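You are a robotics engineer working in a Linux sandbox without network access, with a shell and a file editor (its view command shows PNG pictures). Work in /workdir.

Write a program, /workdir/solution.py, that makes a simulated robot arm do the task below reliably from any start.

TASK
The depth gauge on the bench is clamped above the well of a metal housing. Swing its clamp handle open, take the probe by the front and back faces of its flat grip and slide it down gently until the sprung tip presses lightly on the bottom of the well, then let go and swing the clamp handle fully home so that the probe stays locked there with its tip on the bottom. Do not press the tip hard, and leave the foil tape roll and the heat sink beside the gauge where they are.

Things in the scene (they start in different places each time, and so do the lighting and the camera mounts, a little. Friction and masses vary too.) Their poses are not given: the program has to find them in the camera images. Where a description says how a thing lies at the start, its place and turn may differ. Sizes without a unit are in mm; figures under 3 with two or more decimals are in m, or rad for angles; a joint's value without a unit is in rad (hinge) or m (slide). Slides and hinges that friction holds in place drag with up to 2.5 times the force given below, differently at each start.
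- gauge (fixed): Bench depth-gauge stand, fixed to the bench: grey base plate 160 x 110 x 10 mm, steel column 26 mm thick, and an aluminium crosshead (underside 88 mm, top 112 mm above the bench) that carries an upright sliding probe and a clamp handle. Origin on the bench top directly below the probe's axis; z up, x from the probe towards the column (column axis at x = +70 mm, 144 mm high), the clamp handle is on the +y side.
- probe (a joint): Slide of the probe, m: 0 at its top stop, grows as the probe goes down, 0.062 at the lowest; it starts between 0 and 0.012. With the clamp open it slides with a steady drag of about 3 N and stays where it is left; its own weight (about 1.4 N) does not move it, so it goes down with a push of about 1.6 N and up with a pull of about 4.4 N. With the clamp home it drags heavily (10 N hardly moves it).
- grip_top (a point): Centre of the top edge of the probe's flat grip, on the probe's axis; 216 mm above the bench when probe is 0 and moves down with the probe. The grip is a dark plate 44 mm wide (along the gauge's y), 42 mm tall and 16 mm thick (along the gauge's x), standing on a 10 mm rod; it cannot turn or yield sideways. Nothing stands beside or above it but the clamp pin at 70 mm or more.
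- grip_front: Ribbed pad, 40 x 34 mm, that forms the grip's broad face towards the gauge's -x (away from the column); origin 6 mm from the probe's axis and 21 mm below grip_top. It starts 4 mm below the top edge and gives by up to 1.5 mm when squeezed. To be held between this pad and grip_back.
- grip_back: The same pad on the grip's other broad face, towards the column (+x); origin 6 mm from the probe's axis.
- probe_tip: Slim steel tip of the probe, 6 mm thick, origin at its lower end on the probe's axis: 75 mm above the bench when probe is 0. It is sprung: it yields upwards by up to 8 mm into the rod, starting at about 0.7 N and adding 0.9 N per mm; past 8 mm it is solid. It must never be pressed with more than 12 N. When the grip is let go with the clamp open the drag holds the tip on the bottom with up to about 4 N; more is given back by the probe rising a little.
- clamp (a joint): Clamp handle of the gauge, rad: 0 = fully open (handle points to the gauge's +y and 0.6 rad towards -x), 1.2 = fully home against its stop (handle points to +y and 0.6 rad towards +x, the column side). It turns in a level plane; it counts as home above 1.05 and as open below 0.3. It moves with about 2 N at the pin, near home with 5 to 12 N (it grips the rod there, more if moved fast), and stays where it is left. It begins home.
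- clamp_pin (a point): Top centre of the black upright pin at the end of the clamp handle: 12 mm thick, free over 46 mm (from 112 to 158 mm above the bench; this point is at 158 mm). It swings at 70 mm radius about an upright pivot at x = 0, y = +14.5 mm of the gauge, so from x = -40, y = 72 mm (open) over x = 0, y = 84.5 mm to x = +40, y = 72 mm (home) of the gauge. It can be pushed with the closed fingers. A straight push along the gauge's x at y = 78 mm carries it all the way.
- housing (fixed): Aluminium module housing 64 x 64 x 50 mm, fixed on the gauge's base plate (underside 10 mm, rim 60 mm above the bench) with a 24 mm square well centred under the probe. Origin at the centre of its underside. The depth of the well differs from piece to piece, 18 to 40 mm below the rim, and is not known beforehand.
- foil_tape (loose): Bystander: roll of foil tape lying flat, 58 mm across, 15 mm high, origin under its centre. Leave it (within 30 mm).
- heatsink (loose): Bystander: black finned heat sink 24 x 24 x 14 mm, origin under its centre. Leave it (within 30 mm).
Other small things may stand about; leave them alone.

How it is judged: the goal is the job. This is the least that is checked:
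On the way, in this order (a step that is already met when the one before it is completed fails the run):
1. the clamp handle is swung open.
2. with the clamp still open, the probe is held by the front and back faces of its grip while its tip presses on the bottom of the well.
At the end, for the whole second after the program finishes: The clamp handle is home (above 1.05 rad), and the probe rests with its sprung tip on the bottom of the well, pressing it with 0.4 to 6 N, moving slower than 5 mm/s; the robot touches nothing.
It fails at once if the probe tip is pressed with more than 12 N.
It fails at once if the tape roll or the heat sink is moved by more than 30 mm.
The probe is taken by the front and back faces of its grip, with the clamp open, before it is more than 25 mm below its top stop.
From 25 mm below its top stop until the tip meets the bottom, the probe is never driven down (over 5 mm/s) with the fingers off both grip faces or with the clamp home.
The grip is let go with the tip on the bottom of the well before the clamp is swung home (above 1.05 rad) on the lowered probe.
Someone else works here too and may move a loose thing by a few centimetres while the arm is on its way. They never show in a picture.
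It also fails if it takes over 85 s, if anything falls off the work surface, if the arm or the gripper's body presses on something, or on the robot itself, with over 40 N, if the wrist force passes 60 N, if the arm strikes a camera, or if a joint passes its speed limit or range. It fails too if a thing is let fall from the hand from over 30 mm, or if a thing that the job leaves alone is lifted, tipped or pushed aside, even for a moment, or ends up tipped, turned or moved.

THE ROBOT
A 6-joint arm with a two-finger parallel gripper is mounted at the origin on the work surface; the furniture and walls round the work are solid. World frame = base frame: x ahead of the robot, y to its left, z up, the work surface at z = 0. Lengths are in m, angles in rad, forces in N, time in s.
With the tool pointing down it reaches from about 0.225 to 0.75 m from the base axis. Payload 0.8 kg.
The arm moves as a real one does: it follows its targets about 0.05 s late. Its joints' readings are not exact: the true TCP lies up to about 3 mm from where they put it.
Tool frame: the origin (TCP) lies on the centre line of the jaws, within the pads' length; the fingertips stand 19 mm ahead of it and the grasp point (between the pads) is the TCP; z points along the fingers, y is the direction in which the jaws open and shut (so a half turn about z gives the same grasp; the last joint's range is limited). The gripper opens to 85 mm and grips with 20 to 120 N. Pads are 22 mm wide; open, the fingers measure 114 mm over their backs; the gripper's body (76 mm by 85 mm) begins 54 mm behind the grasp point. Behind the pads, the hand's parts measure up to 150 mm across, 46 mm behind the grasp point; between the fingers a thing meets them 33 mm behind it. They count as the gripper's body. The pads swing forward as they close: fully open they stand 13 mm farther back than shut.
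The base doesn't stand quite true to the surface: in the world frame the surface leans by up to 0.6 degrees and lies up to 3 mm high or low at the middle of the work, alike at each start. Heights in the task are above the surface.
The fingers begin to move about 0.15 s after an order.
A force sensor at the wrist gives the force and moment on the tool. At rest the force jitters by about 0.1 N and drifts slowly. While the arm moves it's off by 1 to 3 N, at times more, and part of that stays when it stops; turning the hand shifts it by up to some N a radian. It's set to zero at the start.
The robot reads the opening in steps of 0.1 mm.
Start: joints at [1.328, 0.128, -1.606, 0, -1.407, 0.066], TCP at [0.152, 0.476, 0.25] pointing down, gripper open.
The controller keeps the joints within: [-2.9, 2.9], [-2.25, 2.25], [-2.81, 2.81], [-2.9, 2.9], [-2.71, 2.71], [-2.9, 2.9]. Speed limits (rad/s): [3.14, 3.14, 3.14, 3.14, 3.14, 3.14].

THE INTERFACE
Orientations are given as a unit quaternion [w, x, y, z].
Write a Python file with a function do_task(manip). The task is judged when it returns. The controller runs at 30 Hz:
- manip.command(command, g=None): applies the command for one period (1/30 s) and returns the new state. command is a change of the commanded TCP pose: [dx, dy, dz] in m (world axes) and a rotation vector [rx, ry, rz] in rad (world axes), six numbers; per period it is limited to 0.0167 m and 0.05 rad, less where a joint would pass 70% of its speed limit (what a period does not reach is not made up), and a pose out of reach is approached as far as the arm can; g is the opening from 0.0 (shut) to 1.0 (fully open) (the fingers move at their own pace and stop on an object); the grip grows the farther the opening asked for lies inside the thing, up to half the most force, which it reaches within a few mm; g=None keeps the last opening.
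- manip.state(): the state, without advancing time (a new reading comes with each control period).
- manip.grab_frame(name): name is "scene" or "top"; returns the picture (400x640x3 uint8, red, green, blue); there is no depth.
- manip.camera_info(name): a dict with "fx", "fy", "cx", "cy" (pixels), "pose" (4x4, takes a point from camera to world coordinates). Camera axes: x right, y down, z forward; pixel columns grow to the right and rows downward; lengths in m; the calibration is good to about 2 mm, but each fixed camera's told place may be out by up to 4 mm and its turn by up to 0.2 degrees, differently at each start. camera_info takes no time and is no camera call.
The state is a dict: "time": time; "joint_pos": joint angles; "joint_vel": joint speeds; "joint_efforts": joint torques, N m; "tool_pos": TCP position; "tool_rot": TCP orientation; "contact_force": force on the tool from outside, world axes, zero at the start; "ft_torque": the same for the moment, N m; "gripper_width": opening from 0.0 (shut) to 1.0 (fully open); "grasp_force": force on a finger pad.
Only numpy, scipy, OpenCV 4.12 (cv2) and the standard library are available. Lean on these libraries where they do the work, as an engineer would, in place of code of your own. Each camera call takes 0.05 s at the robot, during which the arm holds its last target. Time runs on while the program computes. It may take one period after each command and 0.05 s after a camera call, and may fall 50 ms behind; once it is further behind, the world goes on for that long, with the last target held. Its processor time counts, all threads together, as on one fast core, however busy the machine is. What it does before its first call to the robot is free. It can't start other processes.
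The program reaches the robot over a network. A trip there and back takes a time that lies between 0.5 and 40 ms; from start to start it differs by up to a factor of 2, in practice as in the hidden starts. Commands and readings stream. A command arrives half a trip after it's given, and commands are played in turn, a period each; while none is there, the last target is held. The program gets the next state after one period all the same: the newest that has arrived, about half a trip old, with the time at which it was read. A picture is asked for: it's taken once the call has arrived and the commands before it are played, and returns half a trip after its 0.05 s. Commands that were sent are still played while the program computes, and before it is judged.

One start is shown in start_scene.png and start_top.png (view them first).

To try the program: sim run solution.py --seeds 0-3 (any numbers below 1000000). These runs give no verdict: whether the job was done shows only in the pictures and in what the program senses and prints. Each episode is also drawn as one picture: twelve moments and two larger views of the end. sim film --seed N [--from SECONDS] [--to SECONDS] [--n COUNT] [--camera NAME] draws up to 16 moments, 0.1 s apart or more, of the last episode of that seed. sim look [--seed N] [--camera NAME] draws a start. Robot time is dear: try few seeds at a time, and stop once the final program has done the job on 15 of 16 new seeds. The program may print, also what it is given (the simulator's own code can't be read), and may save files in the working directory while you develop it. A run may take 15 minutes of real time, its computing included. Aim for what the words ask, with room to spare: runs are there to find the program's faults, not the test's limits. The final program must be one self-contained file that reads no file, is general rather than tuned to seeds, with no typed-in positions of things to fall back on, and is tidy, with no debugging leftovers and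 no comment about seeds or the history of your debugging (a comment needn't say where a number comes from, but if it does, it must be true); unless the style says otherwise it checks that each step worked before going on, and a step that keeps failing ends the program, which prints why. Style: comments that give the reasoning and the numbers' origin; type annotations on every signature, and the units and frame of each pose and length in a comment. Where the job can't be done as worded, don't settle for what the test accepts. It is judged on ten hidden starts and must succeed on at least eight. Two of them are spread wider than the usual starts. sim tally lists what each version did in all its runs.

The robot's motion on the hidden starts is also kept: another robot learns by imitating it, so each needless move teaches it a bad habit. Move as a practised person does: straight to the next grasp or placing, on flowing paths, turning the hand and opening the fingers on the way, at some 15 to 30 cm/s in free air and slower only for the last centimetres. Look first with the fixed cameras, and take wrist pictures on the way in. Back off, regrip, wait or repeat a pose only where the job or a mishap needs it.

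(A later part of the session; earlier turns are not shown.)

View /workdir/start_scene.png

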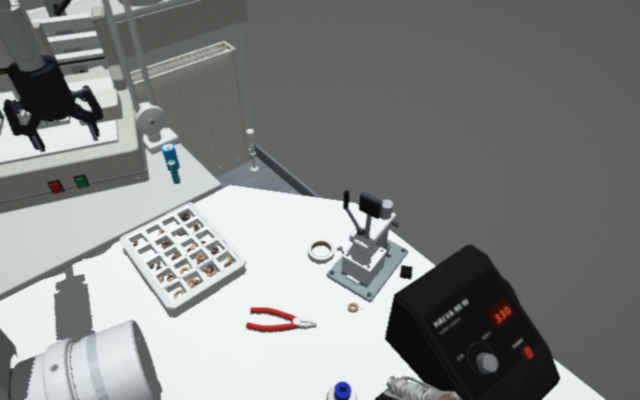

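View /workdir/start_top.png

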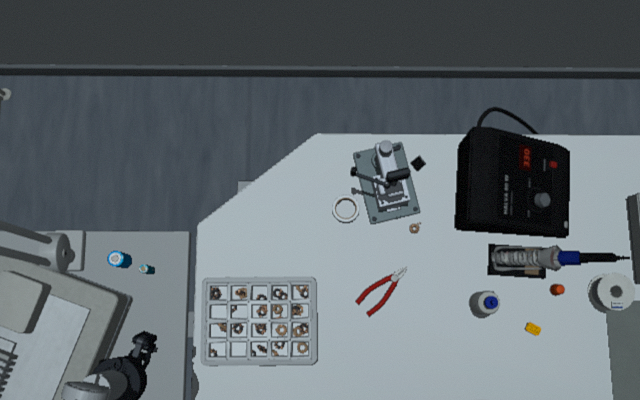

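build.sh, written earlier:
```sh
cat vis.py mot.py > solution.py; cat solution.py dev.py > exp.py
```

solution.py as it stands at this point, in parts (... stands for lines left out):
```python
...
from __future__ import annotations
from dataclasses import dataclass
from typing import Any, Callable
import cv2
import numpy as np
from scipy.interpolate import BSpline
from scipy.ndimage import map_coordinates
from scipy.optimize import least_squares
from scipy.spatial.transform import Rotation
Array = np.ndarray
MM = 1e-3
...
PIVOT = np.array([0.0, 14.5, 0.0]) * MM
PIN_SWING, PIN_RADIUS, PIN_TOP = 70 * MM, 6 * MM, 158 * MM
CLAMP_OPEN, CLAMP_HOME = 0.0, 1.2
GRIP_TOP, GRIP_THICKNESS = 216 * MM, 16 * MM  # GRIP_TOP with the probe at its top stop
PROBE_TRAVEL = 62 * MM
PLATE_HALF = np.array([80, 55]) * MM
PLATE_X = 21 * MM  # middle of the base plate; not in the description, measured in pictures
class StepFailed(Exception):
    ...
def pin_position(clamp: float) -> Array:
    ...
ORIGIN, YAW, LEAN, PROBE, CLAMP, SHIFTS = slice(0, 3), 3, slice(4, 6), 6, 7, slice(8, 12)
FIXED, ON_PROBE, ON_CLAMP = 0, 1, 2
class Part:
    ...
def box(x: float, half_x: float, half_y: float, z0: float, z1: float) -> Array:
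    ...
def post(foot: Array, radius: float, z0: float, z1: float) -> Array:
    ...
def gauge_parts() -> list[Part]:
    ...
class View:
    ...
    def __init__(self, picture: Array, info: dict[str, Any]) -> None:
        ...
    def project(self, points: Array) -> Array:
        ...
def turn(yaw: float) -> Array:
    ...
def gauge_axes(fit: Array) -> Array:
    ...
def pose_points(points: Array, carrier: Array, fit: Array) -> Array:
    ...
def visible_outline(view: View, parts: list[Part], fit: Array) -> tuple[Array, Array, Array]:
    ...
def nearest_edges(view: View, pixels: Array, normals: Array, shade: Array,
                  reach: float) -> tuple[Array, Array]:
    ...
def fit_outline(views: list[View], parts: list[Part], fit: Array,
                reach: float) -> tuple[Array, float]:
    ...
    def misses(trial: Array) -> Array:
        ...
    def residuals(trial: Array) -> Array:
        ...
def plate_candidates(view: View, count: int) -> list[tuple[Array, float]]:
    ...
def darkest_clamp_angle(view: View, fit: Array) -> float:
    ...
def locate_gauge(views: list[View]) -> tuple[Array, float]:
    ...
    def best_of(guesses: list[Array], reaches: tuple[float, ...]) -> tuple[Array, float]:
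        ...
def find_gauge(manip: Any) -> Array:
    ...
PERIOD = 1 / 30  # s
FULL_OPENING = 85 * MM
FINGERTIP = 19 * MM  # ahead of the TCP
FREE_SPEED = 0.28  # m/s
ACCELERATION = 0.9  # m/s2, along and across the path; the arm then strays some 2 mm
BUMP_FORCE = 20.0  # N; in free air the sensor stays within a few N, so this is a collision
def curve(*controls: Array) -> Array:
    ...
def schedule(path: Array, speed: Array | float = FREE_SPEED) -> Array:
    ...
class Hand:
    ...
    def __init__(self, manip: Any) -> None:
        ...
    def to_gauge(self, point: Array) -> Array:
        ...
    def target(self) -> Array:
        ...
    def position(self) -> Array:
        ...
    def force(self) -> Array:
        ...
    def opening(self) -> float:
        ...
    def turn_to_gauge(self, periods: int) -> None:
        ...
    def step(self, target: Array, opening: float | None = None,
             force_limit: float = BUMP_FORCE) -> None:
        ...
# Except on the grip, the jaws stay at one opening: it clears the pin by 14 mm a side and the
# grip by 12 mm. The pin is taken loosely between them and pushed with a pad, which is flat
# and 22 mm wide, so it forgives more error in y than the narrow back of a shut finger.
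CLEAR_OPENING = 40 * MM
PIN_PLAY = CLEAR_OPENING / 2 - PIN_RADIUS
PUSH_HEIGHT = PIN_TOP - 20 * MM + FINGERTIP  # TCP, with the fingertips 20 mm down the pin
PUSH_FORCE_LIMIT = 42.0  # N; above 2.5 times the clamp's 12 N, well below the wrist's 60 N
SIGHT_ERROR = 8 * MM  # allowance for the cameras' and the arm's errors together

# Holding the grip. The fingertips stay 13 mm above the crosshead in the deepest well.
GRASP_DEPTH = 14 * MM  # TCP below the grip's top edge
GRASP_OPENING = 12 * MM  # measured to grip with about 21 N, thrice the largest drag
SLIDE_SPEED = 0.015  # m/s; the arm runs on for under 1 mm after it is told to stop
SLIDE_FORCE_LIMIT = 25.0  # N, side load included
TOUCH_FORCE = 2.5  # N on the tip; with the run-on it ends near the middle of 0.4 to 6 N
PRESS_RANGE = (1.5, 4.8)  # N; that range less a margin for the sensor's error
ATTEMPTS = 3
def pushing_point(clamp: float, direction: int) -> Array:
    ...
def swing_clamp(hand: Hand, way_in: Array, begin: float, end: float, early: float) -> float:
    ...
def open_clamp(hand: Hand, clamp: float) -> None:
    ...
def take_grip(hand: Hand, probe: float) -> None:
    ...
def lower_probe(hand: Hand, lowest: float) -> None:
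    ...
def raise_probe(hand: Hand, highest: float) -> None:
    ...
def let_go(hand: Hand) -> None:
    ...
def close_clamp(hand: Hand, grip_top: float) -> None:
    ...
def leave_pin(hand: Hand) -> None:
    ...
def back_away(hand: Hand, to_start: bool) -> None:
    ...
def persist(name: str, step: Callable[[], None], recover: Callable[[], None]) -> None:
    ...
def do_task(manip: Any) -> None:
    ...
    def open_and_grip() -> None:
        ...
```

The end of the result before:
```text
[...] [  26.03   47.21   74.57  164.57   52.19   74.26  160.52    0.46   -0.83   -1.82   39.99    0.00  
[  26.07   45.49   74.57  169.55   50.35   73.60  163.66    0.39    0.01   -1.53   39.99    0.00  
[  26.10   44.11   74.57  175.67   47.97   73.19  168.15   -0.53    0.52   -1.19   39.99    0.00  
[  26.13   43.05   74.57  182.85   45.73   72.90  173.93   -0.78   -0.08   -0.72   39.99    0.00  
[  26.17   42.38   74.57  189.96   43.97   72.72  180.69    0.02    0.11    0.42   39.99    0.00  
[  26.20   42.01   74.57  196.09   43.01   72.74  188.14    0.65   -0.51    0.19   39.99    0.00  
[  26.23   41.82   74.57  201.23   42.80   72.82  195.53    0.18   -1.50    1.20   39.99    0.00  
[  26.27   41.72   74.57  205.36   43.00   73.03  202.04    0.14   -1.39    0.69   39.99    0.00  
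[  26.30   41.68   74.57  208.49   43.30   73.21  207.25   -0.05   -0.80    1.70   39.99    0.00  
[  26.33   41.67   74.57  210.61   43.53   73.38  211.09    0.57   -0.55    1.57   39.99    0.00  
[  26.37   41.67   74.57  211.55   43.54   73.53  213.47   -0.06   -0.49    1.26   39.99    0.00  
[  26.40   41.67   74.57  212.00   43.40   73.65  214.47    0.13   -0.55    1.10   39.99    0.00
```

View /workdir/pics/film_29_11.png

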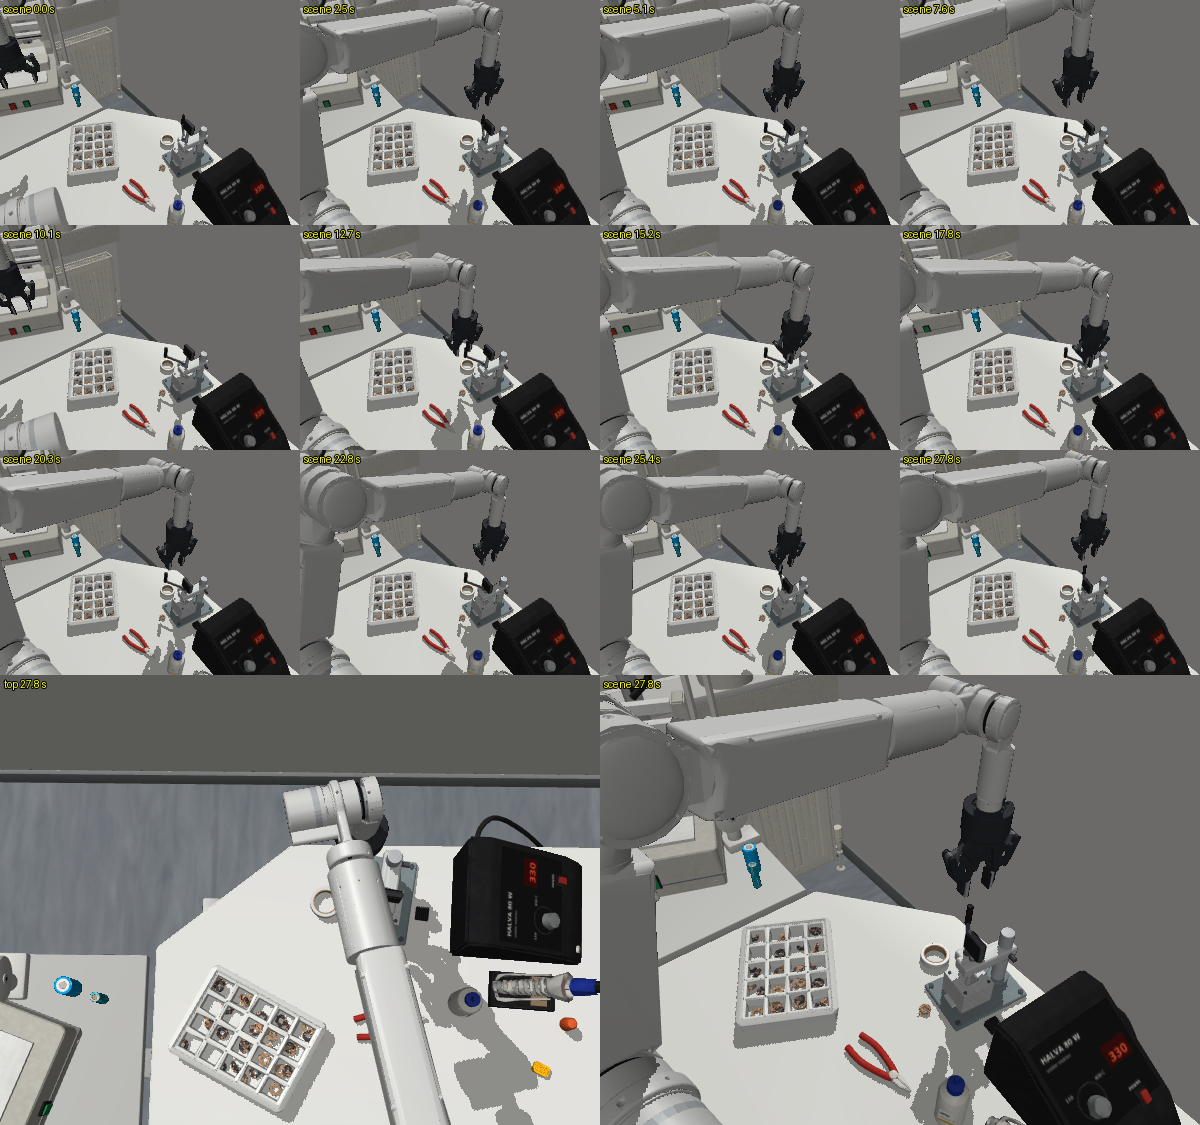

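```bash
cd /workdir; sed -i 's/^SIGHT_ERROR = 8 \* MM /SIGHT_ERROR = 9 * MM /' mot.py; sh build.sh; python3 -m pyflakes solution.py 2>&1 | head; awk 'length>100' solution.py; sed -n '1,45p;/^def find_gauge/,$p' solution.py
```

```text
"""Depth gauge: open the clamp, lower the probe onto the bottom of the well, clamp it again.

The gauge is found by fitting its outline to both fixed cameras. That is good to a few
millimetres; the rest is done by feel: the clamp's end stops, the centring of the jaws on
the grip and the sprung tip's touch all show in the wrist force.

Units are m, rad, N and s. Frames:
  world  the robot's base frame;
  gauge  origin on the bench below the probe, z up, x towards the column, clamp on +y.
The hand points down with its jaws along the gauge's x for the whole job.
"""
from __future__ import annotations

from dataclasses import dataclass
from typing import Any, Callable

import cv2
import numpy as np
from scipy.interpolate import BSpline
from scipy.ndimage import map_coordinates
from scipy.optimize import least_squares
from scipy.spatial.transform import Rotation

Array = np.ndarray
MM = 1e-3

# The gauge, from the task's description (m in the gauge frame, rad).
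PIVOT = np.array([0.0, 14.5, 0.0]) * MM
PIN_SWING, PIN_RADIUS, PIN_TOP = 70 * MM, 6 * MM, 158 * MM
CLAMP_OPEN, CLAMP_HOME = 0.0, 1.2
GRIP_TOP, GRIP_THICKNESS = 216 * MM, 16 * MM  # GRIP_TOP with the probe at its top stop
PROBE_TRAVEL = 62 * MM
PLATE_HALF = np.array([80, 55]) * MM
PLATE_X = 21 * MM  # middle of the base plate; not in the description, measured in pictures


class StepFailed(Exception):
    """A step did not have its effect; the message says why."""


def pin_position(clamp: float) -> Array:
    """Foot of the pin's axis on the bench (m, gauge frame) at a clamp angle (rad)."""
    return PIVOT + PIN_SWING * np.array([np.sin(clamp - 0.6), np.cos(clamp - 0.6), 0.0])


def find_gauge(manip: Any) -> Array:
    """Look with both fixed cameras and return the gauge's fitted vector."""
    fit, share = locate_gauge([View(manip.grab_frame(name), manip.camera_info(name))
                               for name in ("top", "scene")])
    if share < 0.55:  # true fits measured over 0.8, wrong places and half turns under 0.45
        raise StepFailed(f"no gauge in the pictures (best match {share:.0%})")
    return fit


# ------------------------------------------------------------------------------ moving

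PERIOD = 1 / 30  # s
FULL_OPENING = 85 * MM
FINGERTIP = 19 * MM  # ahead of the TCP
FREE_SPEED = 0.28  # m/s
ACCELERATION = 0.9  # m/s2, along and across the path; the arm then strays some 2 mm
BUMP_FORCE = 20.0  # N; in free air the sensor stays within a few N, so this is a collision


def curve(*controls: Array) -> Array:
    """Closely spaced points from the first control point to the last, rounding those between."""
    degree = min(2, len(controls) - 1)
    knots = np.pad(np.linspace(0, 1, len(controls) - degree + 1), degree, mode="edge")
    return BSpline(knots, np.array(controls), degree)(np.linspace(0, 1, 100 * len(controls)))


def schedule(path: Array, speed: Array | float = FREE_SPEED) -> Array:
    """One target (m) per period along a path (m), from rest to rest.

    speed (m/s) is the limit for the whole path or for each of its points; bends lower it.
    """
    run = np.r_[0, np.cumsum(np.linalg.norm(np.diff(path, axis=0), axis=1))]
    s, ds = np.linspace(0, run[-1] + 1e-9, int(run[-1] / MM) + 3, retstep=True)
    points = np.column_stack([np.interp(s, run, column) for column in path.T])
    bend = np.pad(np.linalg.norm(np.diff(points, 2, axis=0), axis=1), 1) / ds ** 2
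    squared = np.minimum(np.interp(s, run, np.broadcast_to(speed, run.shape)) ** 2,
                         ACCELERATION / (bend + 1e-6))
    squared[[0, -1]] = 0
    ramp = 2 * ACCELERATION * s  # v^2 changes by at most this much, forwards and backwards
    squared = np.minimum.accumulate(squared - ramp) + ramp
    squared = np.minimum.accumulate((squared + ramp)[::-1])[::-1] - ramp
    v = np.sqrt(np.maximum(squared, 0))
    times = np.r_[0, np.cumsum(2 * ds / (v[1:] + v[:-1] + 1e-9))]
    ticks = np.arange(PERIOD, times[-1] + PERIOD, PERIOD)
    return np.column_stack([np.interp(ticks, times, column) for column in points.T])


class Hand:
    """The TCP and the gripper, commanded and read in the gauge frame."""

    def __init__(self, manip: Any) -> None:
        self.manip = manip
        self.state = manip.state()
        self.origin, self.axes = np.zeros(3), np.eye(3)  # the gauge frame in the world, m
        self.start = np.array(self.state["tool_pos"])  # m, world; out of the cameras' way
        self.commanded = self.start  # m, world
        self.spins: list[Array] = []  # rad, world axes; one is played with each period

    def to_gauge(self, point: Array) -> Array:
        """A world point (m) in the gauge frame (m)."""
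        return (point - self.origin) @ self.axes

    @property
    def target(self) -> Array:
        """Where the TCP is told to be (m, gauge frame)."""
        return self.to_gauge(self.commanded)

    @property
    def position(self) -> Array:
        """Where the TCP is read to be (m, gauge frame)."""
        return self.to_gauge(np.asarray(self.state["tool_pos"]))

    @property
    def force(self) -> Array:
        """Force on the tool (N, gauge axes), with the sensor's offset of a few N in it."""
        return np.asarray(self.state["contact_force"]) @ self.axes

    @property
    def opening(self) -> float:
        """Gap between the pads (m)."""
        return self.state["gripper_width"] * FULL_OPENING

    def turn_to_gauge(self, periods: int) -> None:
        """Line the jaws up with the gauge's x, the shorter way round, over the next periods."""
        now = Rotation.from_quat(self.state["tool_rot"], scalar_first=True)
        turns = Rotation.from_matrix(
            [self.axes @ [[0, s, 0], [s, 0, 0], [0, 0, -1]] for s in (1, -1)]) * now.inv()
        whole = turns.as_rotvec()[turns.magnitude().argmin()]
        self.spins = list(np.outer(np.diff(-np.cos(np.linspace(0, np.pi, periods + 1))) / 2, whole))

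    def step(self, target: Array, opening: float | None = None,
             force_limit: float = BUMP_FORCE) -> None:
        """Spend a period going to target (m, gauge frame), and order an opening (m)."""
        goal = self.origin + self.axes @ target
        spin = self.spins.pop(0) if self.spins else np.zeros(3)
        self.state = self.manip.command(np.r_[goal - self.commanded, spin],
                                        None if opening is None else opening / FULL_OPENING)
        self.commanded = goal
        if np.linalg.norm(self.force) > force_limit:
            raise StepFailed(f"the hand met {np.linalg.norm(self.force):.0f} N at "
                             f"{np.round(self.position / MM)} mm in the gauge frame")


# ----------------------------------------------------------------------------- the job

# Except on the grip, the jaws stay at one opening: it clears the pin by 14 mm a side and the
# grip by 12 mm. The pin is taken loosely between them and pushed with a pad, which is flat
# and 22 mm wide, so it forgives more error in y than the narrow back of a shut finger.
CLEAR_OPENING = 40 * MM
PIN_PLAY = CLEAR_OPENING / 2 - PIN_RADIUS
PUSH_HEIGHT = PIN_TOP - 20 * MM + FINGERTIP  # TCP, with the fingertips 20 mm down the pin
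PUSH_FORCE_LIMIT = 42.0  # N; above 2.5 times the clamp's 12 N, well below the wrist's 60 N
SIGHT_ERROR = 9 * MM  # allowance for the cameras' and the arm's errors together

# Holding the grip. The fingertips stay 13 mm above the crosshead in the deepest well.
GRASP_DEPTH = 14 * MM  # TCP below the grip's top edge
GRASP_OPENING = 12 * MM  # measured to grip with about 21 N, thrice the largest drag
SLIDE_SPEED = 0.015  # m/s; the arm runs on for under 1 mm after it is told to stop
SLIDE_FORCE_LIMIT = 25.0  # N, side load included
TOUCH_FORCE = 2.5  # N on the tip; with the run-on it ends near the middle of 0.4 to 6 N
PRESS_RANGE = (1.5, 4.8)  # N; that range less a margin for the sensor's error
ATTEMPTS = 3


def pushing_point(clamp: float, direction: int) -> Array:
    """TCP (m, gauge frame) that pushes the pin at this angle (rad) towards direction * x.

    The pin turns with the handle and so rolls 7 mm along the pad. The hand follows both
    arc and roll, which keeps the pin about the pad's middle and spares any rubbing.
    """
    return pin_position(clamp) + [direction * PIN_PLAY, direction * PIN_RADIUS * (clamp - 0.6),
                                  PUSH_HEIGHT]


def swing_clamp(hand: Hand, way_in: Array, begin: float, end: float, early: float) -> float:
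    """Follow way_in (m, gauge frame), then push the handle from begin to its stop at end (rad).

    The stop may be felt up to early (m) before where it should be; sooner, it is something
    else. Returns how far (m) along the gauge's x from that place it was.
    """
    direction = 1 if end == CLAMP_HOME else -1
    stop_x = pushing_point(end, direction)[0]
    # The arc runs 0.28 rad (14 mm) past the stop, for SIGHT_ERROR and the arm's give.
    arc = np.array([pushing_point(clamp, direction)
                    for clamp in np.linspace(begin, end + 0.28 * direction, 100)])
    # Slow on meeting the pin and before the stop; the handle is also stiffest near home.
    gone, to_go = np.abs(arc[:, 0] - arc[0, 0]), direction * (stop_x - arc[:, 0])
    arc_speed = np.minimum(np.interp(gone, [5 * MM, 18 * MM], [0.05, 0.12]),
                           np.interp(to_go, [early + 2 * MM, 22 * MM], [0.025, 0.12]))
    targets = schedule(np.r_[way_in, arc], np.r_[np.full(len(way_in), FREE_SPEED), arc_speed])
    # Only the force along the pin's travel counts; the pivot bears the rest.
    against = -direction * np.array([np.cos(end - 0.6), -np.sin(end - 0.6), 0])
    loads, places = [], []
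    for target in targets:
        pushing = abs(target[2] - PUSH_HEIGHT) < 0.1 * MM
        hand.step(target, CLEAR_OPENING, PUSH_FORCE_LIMIT if pushing else BUMP_FORCE)
        loads.append(hand.force @ against)
        places.append(hand.position[0])
        miss = places[-1] - stop_x
        # At the stop the hand stalls (under half its speed) and the load climbs 3 N per mm.
        if (pushing and direction * miss > -early and loads[-1] - np.median(loads[-12:-4]) > 3.5
                and abs(places[-1] - places[-3]) < 0.8 * MM):
            return miss
    raise StepFailed("the clamp's stop was not felt where it should be")


def open_clamp(hand: Hand, clamp: float) -> None:
    """Come down over the pin, seen at this angle (rad), and swing it open.

    The stop then corrects the gauge's x, which the grasp needs to a millimetre or so.
    """
    contact = pushing_point(clamp, -1)
    astride = contact + [PIN_PLAY, 0, 0]
    above = astride + [0, 0, 70 * MM]
    # A point 100 mm short of the corner rounds it evenly, and keeps off the grip's side.
    lead = above + 100 * MM * (hand.target - above) / np.linalg.norm(hand.target - above)
    lead[1] = max(lead[1], above[1])
    way_in = curve(hand.target, lead, above, astride, contact)
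    hand.turn_to_gauge(int(0.65 * len(schedule(way_in))))
    miss = swing_clamp(hand, way_in, clamp, CLAMP_OPEN, SIGHT_ERROR)
    hand.origin = hand.origin + miss * hand.axes[:, 0]


def take_grip(hand: Hand, probe: float) -> None:
    """Lift off the pin, slip the jaws over the grip from the side, and close them.

    probe (m) is the slide's value as seen.
    """
    start = hand.target
    grasp = np.array([0, 0, GRIP_TOP - probe - GRASP_DEPTH])
    freed = start + np.array([10, 0, 3]) * MM
    path = curve(start, freed, np.r_[freed[:2] + [4 * MM, 0], grasp[2]],
                 grasp + [0, 70 * MM, 0], grasp + [0, 25 * MM, 0], grasp)
    for target in schedule(path):
        # The fingers lag by 0.15 s, so they are told to close just before the hand arrives.
        hand.step(target, GRASP_OPENING if target[1] < 6 * MM else None,
                  PUSH_FORCE_LIMIT if target[2] < freed[2] + 15 * MM else BUMP_FORCE)
    for _ in range(30):
        before = hand.opening
        hand.step(grasp, GRASP_OPENING, SLIDE_FORCE_LIMIT)
        if (hand.state["grasp_force"] > 10 and before - hand.opening < 0.3 * MM
                and hand.opening < GRIP_THICKNESS + MM):
            # The rigid grip has pulled the jaws onto its middle: that is x = 0. Aiming there
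            # takes the side load off the probe.
            hand.origin = hand.origin + hand.position[0] * hand.axes[:, 0]
            return
    raise StepFailed(f"the grip is not in the jaws (opening {hand.opening / MM:.1f} mm, "
                     f"{hand.state['grasp_force']:.0f} N)")


def lower_probe(hand: Hand, lowest: float) -> None:
    """Slide the held probe down until its tip presses lightly, the TCP no lower than lowest (m).

    The drag and the sensor's offset are unknown but steady at a steady speed, so the tip's
    force is the rise over what was felt 4 to 14 mm higher up.
    """
    start_height = hand.position[2]
    heights, loads = [], []
    for target in schedule(np.array([[0, 0, hand.target[2]], [0, 0, lowest]]), SLIDE_SPEED):
        hand.step(target, force_limit=SLIDE_FORCE_LIMIT)
        if start_height - hand.position[2] < 1.5 * MM:
            continue  # the arm is still winding up against the drag
        heights.append(hand.position[2])
        loads.append(hand.force[2])
        above = np.array(heights) - heights[-1]
        earlier = np.array(loads)[(above > 4 * MM) & (above < 14 * MM)]
        if len(earlier) >= 5 and np.mean(loads[-2:]) - np.median(earlier) > TOUCH_FORCE:
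            break
    else:
        raise StepFailed("the tip did not meet the bottom of the well")
    # A spring keeps pushing once the arm is still; a passing error of the sensor does not.
    resting = []
    for _ in range(7):
        hand.step(hand.target, force_limit=SLIDE_FORCE_LIMIT)
        resting.append(hand.force[2])
    press = np.mean(resting[-4:]) - np.median(earlier)
    if not PRESS_RANGE[0] < press < PRESS_RANGE[1]:
        raise StepFailed(f"the tip presses with {press:.1f} N")
    print(f"tip on the bottom with {press:.1f} N")


def raise_probe(hand: Hand, highest: float) -> None:
    """Lift the held probe off the bottom for a new try, the TCP no higher than highest (m)."""
    end = hand.target
    end[2] = min(end[2] + 20 * MM, highest)
    for target in schedule(curve(hand.target, end), 2 * SLIDE_SPEED):
        hand.step(target, force_limit=PUSH_FORCE_LIMIT)


def let_go(hand: Hand) -> None:
    """Open the jaws where they are, until both pads are well off the grip."""
    for _ in range(30):
        hand.step(hand.target, CLEAR_OPENING, PUSH_FORCE_LIMIT)
        if hand.opening > GRIP_THICKNESS + 6 * MM:
            return
    raise StepFailed("the jaws do not open")


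def close_clamp(hand: Hand, grip_top: float) -> None:
    """Hop over the grip's top (m, gauge z), come down over the pin and swing it home."""
    start = hand.target
    contact = pushing_point(CLAMP_OPEN, 1)
    astride = contact - [PIN_PLAY / 2, 0, 0]
    # With the corner rounded, the fingertips still clear the grip's top by 10 mm.
    apex = grip_top + FINGERTIP + 22 * MM
    way_in = curve(start, np.r_[start[:2], apex], np.r_[astride[:2], apex], astride, contact)
    # The grasp has fixed x by now. 3 mm is 0.05 rad; home begins 0.15 rad before the stop.
    swing_clamp(hand, way_in, CLAMP_OPEN, CLAMP_HOME, 3 * MM)


def leave_pin(hand: Hand) -> None:
    """Ease off the closed clamp's pin and rise clear of it."""
    start = hand.target
    path = curve(start, start + np.array([-14, 0, 0]) * MM, start + np.array([-14, 0, 55]) * MM)
    for target in schedule(path):
        hand.step(target, force_limit=PUSH_FORCE_LIMIT)


def back_away(hand: Hand, to_start: bool) -> None:
    """After a mishap: unload the arm, rise above the gauge, and clear the view if asked."""
    hand.spins = []
    unloaded = hand.position
    for target in schedule(curve(hand.target, unloaded)):
        hand.step(target, force_limit=np.inf)
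    let_go(hand)
    above = np.r_[unloaded[:2], GRIP_TOP + FINGERTIP + 20 * MM]
    path = curve(unloaded, above)
    if to_start:
        path = np.r_[path, curve(above, hand.to_gauge(hand.start))]
    for target in schedule(path):
        hand.step(target, force_limit=PUSH_FORCE_LIMIT)


def persist(name: str, step: Callable[[], None], recover: Callable[[], None]) -> None:
    """Do a step, recovering and trying again if its check fails."""
    for attempt in range(1, ATTEMPTS + 1):
        try:
            return step()
        except StepFailed as failure:
            print(f"{name}, try {attempt}: {failure}")
            recover()
    raise StepFailed(f"{name} failed {ATTEMPTS} times")


def do_task(manip: Any) -> None:
    """Open the clamp, lower the probe onto the bottom of the well and lock it there."""
    hand = Hand(manip)

    def open_and_grip() -> None:
        # One step: the grasp rests on the pictures and on the clamp's stop, so a new try
        # needs both afresh.
        fit = find_gauge(manip)
        hand.origin, hand.axes = fit[ORIGIN], gauge_axes(fit)
        open_clamp(hand, float(np.clip(fit[CLAMP], CLAMP_OPEN, CLAMP_HOME)))
        take_grip(hand, float(np.clip(fit[PROBE], 0, 12 * MM)))

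    try:
        persist("opening the clamp and taking the grip", open_and_grip,
                lambda: back_away(hand, to_start=True))
        highest = hand.target[2]
        lowest = GRIP_TOP - GRASP_DEPTH - PROBE_TRAVEL - 4 * MM  # 4 mm for the arm's give
        persist("lowering the probe", lambda: lower_probe(hand, lowest),
                lambda: raise_probe(hand, highest))
        let_go(hand)
        grip_top = hand.target[2] + GRASP_DEPTH
        persist("closing the clamp", lambda: close_clamp(hand, grip_top),
                lambda: back_away(hand, to_start=False))
        leave_pin(hand)
        print("done: the probe is clamped with its tip on the bottom")
    except StepFailed as failure:
        print(f"stopped: {failure}")
```

```bash
cd /workdir; python3 - <<'E'
s=open("mot.py").read()
def rep(a,b):
    global s
    assert s.count(a)==1,a
    s=s.replace(a,b)
rep("lowest = GRIP_TOP - GRASP_DEPTH - PROBE_TRAVEL - 4 * MM","lowest = highest - PROBE_TRAVEL - 4 * MM")
rep('''        highest = hand.target[2]
''','''        highest = hand.target[2]  # this and the heights below: m, gauge z
''')
rep("    # With the corner rounded, the fingertips still clear the grip's top by 10 mm.\n","    # Even in the deepest well the grip's top is about as high as the pin's, so this clears both.\n")
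rep('''    swing_clamp(hand, way_in, CLAMP_OPEN, CLAMP_HOME, 3 * MM)
''','''    miss = swing_clamp(hand, way_in, CLAMP_OPEN, CLAMP_HOME, 3 * MM)
    print(f"clamp home, its stop {miss / MM:+.1f} mm from where it was expected")
''')
rep('''    hand.origin = hand.origin + miss * hand.axes[:, 0]
''','''    hand.origin = hand.origin + miss * hand.axes[:, 0]
    print(f"clamp open, its stop {miss / MM:+.1f} mm from where it was expected")
''')
rep('''    astride = contact + [PIN_PLAY, 0, 0]
    above = astride + [0, 0, 70 * MM]
''','''    astride = contact + [PIN_PLAY, 0, 0]
    above = astride + [0, 0, 70 * MM]  # high enough to cross the pin while rounding the corner
''')
rep('''    freed = start + np.array([10, 0, 3]) * MM
''','''    # Off the pad first, then up past the pin's top; the last 45 mm run straight along y.
    freed = start + np.array([10, 0, 3]) * MM
''')
rep('''# ----------------------------------------------------------------------------- the job
''','''# ----------------------------------------------------------------------------- the job
# From here on, points and heights are the TCP's, in m in the gauge frame.
''')
open("mot.py","w").write(s)
E
sh build.sh; awk 'length>100' solution.py; sim run solution.py --seeds 100-107
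```

```text
seed 100: ran (12.26 s, 0.18 s of it while the program computed)
  peaks (forces smoothed over 0.04 s; joint_speed as a share of its limit): {'wrist_N': 11.24, 'joint_speed': 0.19}
  printed:
    clamp open, its stop -3.9 mm from where it was expected
    tip on the bottom with 2.9 N
    clamp home, its stop -0.1 mm from where it was expected
    done: the probe is clamped with its tip on the bottom
seed 101: ran (12.43 s, 0.23 s of it while the program computed)
  peaks (forces smoothed over 0.04 s; joint_speed as a share of its limit): {'wrist_N': 8.4, 'joint_speed': 0.31}
  printed:
    clamp open, its stop -2.2 mm from where it was expected
    tip on the bottom with 3.3 N
    clamp home, its stop +0.4 mm from where it was expected
    done: the probe is clamped with its tip on the bottom
seed 102: ran (13.21 s, 0.17 s of it while the program computed)
  peaks (forces smoothed over 0.04 s; joint_speed as a share of its limit): {'wrist_N': 12.36, 'joint_speed': 0.19}
  printed:
    clamp open, its stop -4.0 mm from where it was expected
    tip on the bottom with 3.0 N
    clamp home, its stop +0.2 mm from where it was expected
    done: the probe is clamped with its tip on the bottom
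seed 103: ran (12.85 s, 0.38 s of it while the program computed)
  peaks (forces smoothed over 0.04 s; joint_speed as a share of its limit): {'wrist_N': 10.91, 'joint_speed': 0.36}
  printed:
    clamp open, its stop -2.0 mm from where it was expected
    tip on the bottom with 2.8 N
    clamp home, its stop +0.5 mm from where it was expected
    done: the probe is clamped with its tip on the bottom
seed 104: ran (13.21 s, 0.17 s of it while the program computed)
  peaks (forces smoothed over 0.04 s; joint_speed as a share of its limit): {'wrist_N': 13.62, 'joint_speed': 0.2}
  printed:
    clamp open, its stop +0.4 mm from where it was expected
    tip on the bottom with 3.0 N
    clamp home, its stop +0.2 mm from where it was expected
    done: the probe is clamped with its tip on the bottom
seed 105: ran (13.02 s, 0.22 s of it while the program computed)
  peaks (forces smoothed over 0.04 s; joint_speed as a share of its limit): {'wrist_N': 10.77, 'joint_speed': 0.33}
  printed:
    clamp open, its stop -5.4 mm from where it was expected
    tip on the bottom with 3.0 N
    clamp home, its stop +0.0 mm from where it was expected
    done: the probe is clamped with its tip on the bottom
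seed 106: ran (11.97 s, 0.29 s of it while the program computed)
  peaks (forces smoothed over 0.04 s; joint_speed as a share of its limit): {'wrist_N': 9.97, 'joint_speed': 0.48}
  printed:
    clamp open, its stop -0.6 mm from where it was expected
    tip on the bottom with 2.6 N
    clamp home, its stop +0.6 mm from where it was expected
    done: the probe is clamped with its tip on the bottom
seed 107: ran (13.59 s, 0.23 s of it while the program computed)
  peaks (forces smoothed over 0.04 s; joint_speed as a share of its limit): {'wrist_N': 10.49, 'joint_speed': 0.33}
  printed:
    clamp open, its stop -3.0 mm from where it was expected
    tip on the bottom with 2.9 N
    clamp home, its stop +0.3 mm from where it was expected
    done: the probe is clamped with its tip on the bottom
seed 100 drawn, picture: /workdir/pics/film_37_100.png
seed 101 drawn, picture: /workdir/pics/film_37_101.png
seed 102 drawn, picture: /workdir/pics/film_37_102.png
seed 103 drawn, picture: /workdir/pics/film_37_103.png
seed 104 drawn, picture: /workdir/pics/film_37_104.png
seed 105 drawn, picture: /workdir/pics/film_37_105.png
seed 106 drawn, picture: /workdir/pics/film_37_106.png
seed 107 drawn, picture: /workdir/pics/film_37_107.png
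8 run
```

```bash
cd /workdir; sim run solution.py --seeds 108-115 | grep -v drawn; python3 - <<'E'
import cv2,glob,numpy as np
t=[]
for s in range(100,116):
    im=cv2.imread(sorted(glob.glob(f"pics/film_*_{s}.png"))[-1])
    c=cv2.resize(im[790:1070,780:1080],None,fx=1.5,fy=1.5,interpolation=cv2.INTER_CUBIC); cv2.putText(c,str(s),(5,20),0,.7,(0,255,255),2); t.append(c)
cv2.imwrite("z.png",np.vstack([np.hstack(t[i*4:i*4+4]) for i in range(4)]))
E
sim tally
```

View /workdir/z.png

```text
seed 108: ran (12.82 s, 0.15 s of it while the program computed)
  peaks (forces smoothed over 0.04 s; joint_speed as a share of its limit): {'wrist_N': 10.96, 'joint_speed': 0.2}
  printed:
    clamp open, its stop -1.6 mm from where it was expected
    tip on the bottom with 3.1 N
    clamp home, its stop +0.2 mm from where it was expected
    done: the probe is clamped with its tip on the bottom
seed 109: ran (11.92 s, 0.19 s of it while the program computed)
  peaks (forces smoothed over 0.04 s; joint_speed as a share of its limit): {'wrist_N': 11.62, 'joint_speed': 0.22}
  printed:
    clamp open, its stop -0.5 mm from where it was expected
    tip on the bottom with 3.7 N
    clamp home, its stop +0.4 mm from where it was expected
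    done: the probe is clamped with its tip on the bottom
seed 110: ran (12.82 s, 0.21 s of it while the program computed)
  peaks (forces smoothed over 0.04 s; joint_speed as a share of its limit): {'wrist_N': 14.66, 'joint_speed': 0.4}
  printed:
    clamp open, its stop +2.1 mm from where it was expected
    tip on the bottom with 2.7 N
    clamp home, its stop +0.2 mm from where it was expected
    done: the probe is clamped with its tip on the bottom
seed 111: ran (13.32 s, 0.19 s of it while the program computed)
  peaks (forces smoothed over 0.04 s; joint_speed as a share of its limit): {'wrist_N': 11.84, 'joint_speed': 0.28}
  printed:
    clamp open, its stop -2.6 mm from where it was expected
    tip on the bottom with 3.3 N
    clamp home, its stop +0.0 mm from where it was expected
    done: the probe is clamped with its tip on the bottom
seed 112: ran (13.17 s, 0.14 s of it while the program computed)
  peaks (forces smoothed over 0.04 s; joint_speed as a share of its limit): {'wrist_N': 10.32, 'joint_speed': 0.21}
  printed:
    clamp open, its stop -1.4 mm from where it was expected
    tip on the bottom with 3.6 N
    clamp home, its stop -0.0 mm from where it was expected
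    done: the probe is clamped with its tip on the bottom
seed 113: ran (13.33 s, 0.23 s of it while the program computed)
  peaks (forces smoothed over 0.04 s; joint_speed as a share of its limit): {'wrist_N': 11.5, 'joint_speed': 0.4}
  printed:
    clamp open, its stop -4.9 mm from where it was expected
    tip on the bottom with 2.9 N
    clamp home, its stop +0.4 mm from where it was expected
    done: the probe is clamped with its tip on the bottom
seed 114: ran (13.0 s, 0.23 s of it while the program computed)
  peaks (forces smoothed over 0.04 s; joint_speed as a share of its limit): {'wrist_N': 12.83, 'joint_speed': 0.36}
  printed:
    clamp open, its stop +1.8 mm from where it was expected
    tip on the bottom with 2.9 N
    clamp home, its stop +0.4 mm from where it was expected
    done: the probe is clamped with its tip on the bottom
seed 115: ran (13.31 s, 0.24 s of it while the program computed)
  peaks (forces smoothed over 0.04 s; joint_speed as a share of its limit): {'wrist_N': 13.69, 'joint_speed': 0.32}
  printed:
    clamp open, its stop -2.2 mm from where it was expected
    tip on the bottom with 2.9 N
    clamp home, its stop +0.3 mm from where it was expected
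    done: the probe is clamped with its tip on the bottom
8 run
version 1, grab.py: 2 runs, on seeds 0-1; peak wrist force 0 N, highest fall 0 mm, largest shift of a thing to be left alone 0 mm
version 2, grab.py: 16 runs, on seeds 0-15; peak wrist force 0 N, highest fall 0 mm, largest shift of a thing to be left alone 0 mm
version 3, exp.py: 1 runs, on seeds 0; peak wrist force 29 N, highest fall 0 mm, largest shift of a thing to be left alone 0 mm
version 4, exp.py: 3 runs, on seeds 1-3; peak wrist force 12 N, highest fall 0 mm, largest shift of a thing to be left alone 0 mm
version 5, e1.py: 1 runs, on seeds 13; peak wrist force 27 N, highest fall 0 mm, largest shift of a thing to be left alone 0 mm
version 6, e2.py: 1 runs, on seeds 14; peak wrist force 13 N, highest fall 0 mm, largest shift of a thing to be left alone 0 mm
version 7, e1.py: 1 runs, on seeds 13; peak wrist force 50 N, highest fall 0 mm, largest shift of a thing to be left alone 0 mm
version 8, e2.py: 1 runs, on seeds 15; peak wrist force 11 N, highest fall 0 mm, largest shift of a thing to be left alone 0 mm
version 9, e1.py: 1 runs, on seeds 13; peak wrist force 12 N, highest fall 0 mm, largest shift of a thing to be left alone 0 mm
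version 10, e2.py: 1 runs, on seeds 9; peak wrist force 11 N, highest fall 0 mm, largest shift of a thing to be left alone 0 mm
version 11, e1.py: 1 runs, on seeds 11; peak wrist force 24 N, highest fall 0 mm, largest shift of a thing to be left alone 0 mm
version 12, solution.py as it stands: 16 runs, on seeds 100-115; peak wrist force 15 N, highest fall 0 mm, largest shift of a thing to be left alone 0 mm
```

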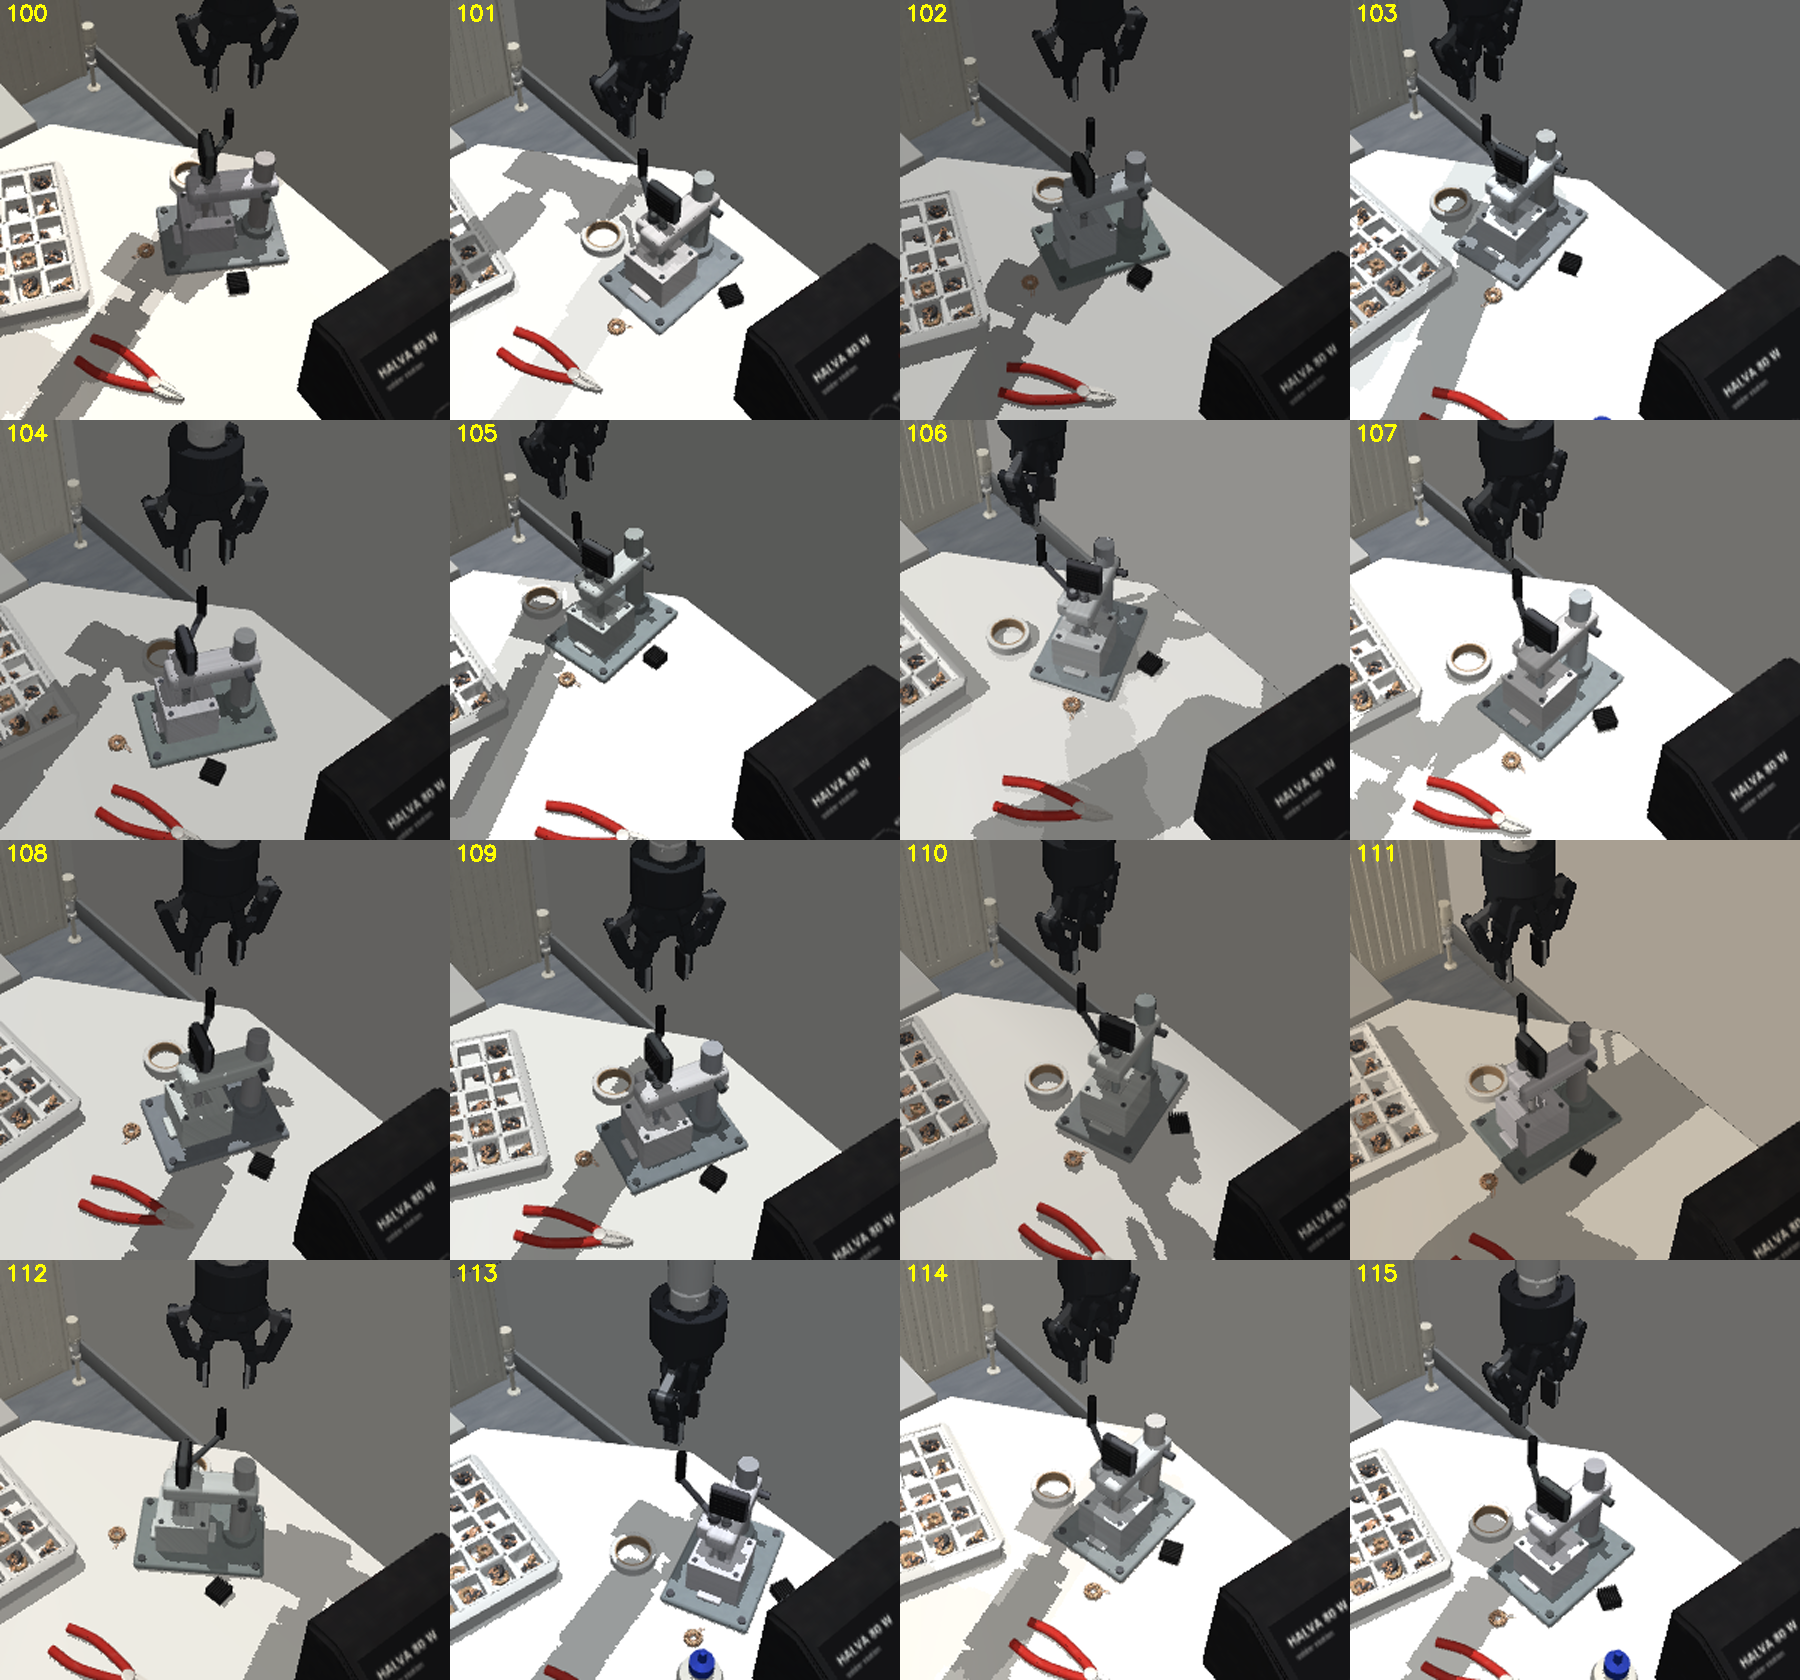

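```bash
cd /workdir; rm -rf data __pycache__ audit.py build.sh cal.py cal0.py dev.py e1.py e2.py exp.py fault.py grab.py inj.py mont.py mot.py show.py tv.py vis.py z.py z.png m_*.png; ls; grep -nE "open\(|pickle|seed" solution.py; sim tally | tail -1
```

```text
pics
solution.py
start_scene.png
start_top.png
version 12, solution.py as it stands: 16 runs, on seeds 100-115; peak wrist force 15 N, highest fall 0 mm, largest shift of a thing to be left alone 0 mm
```

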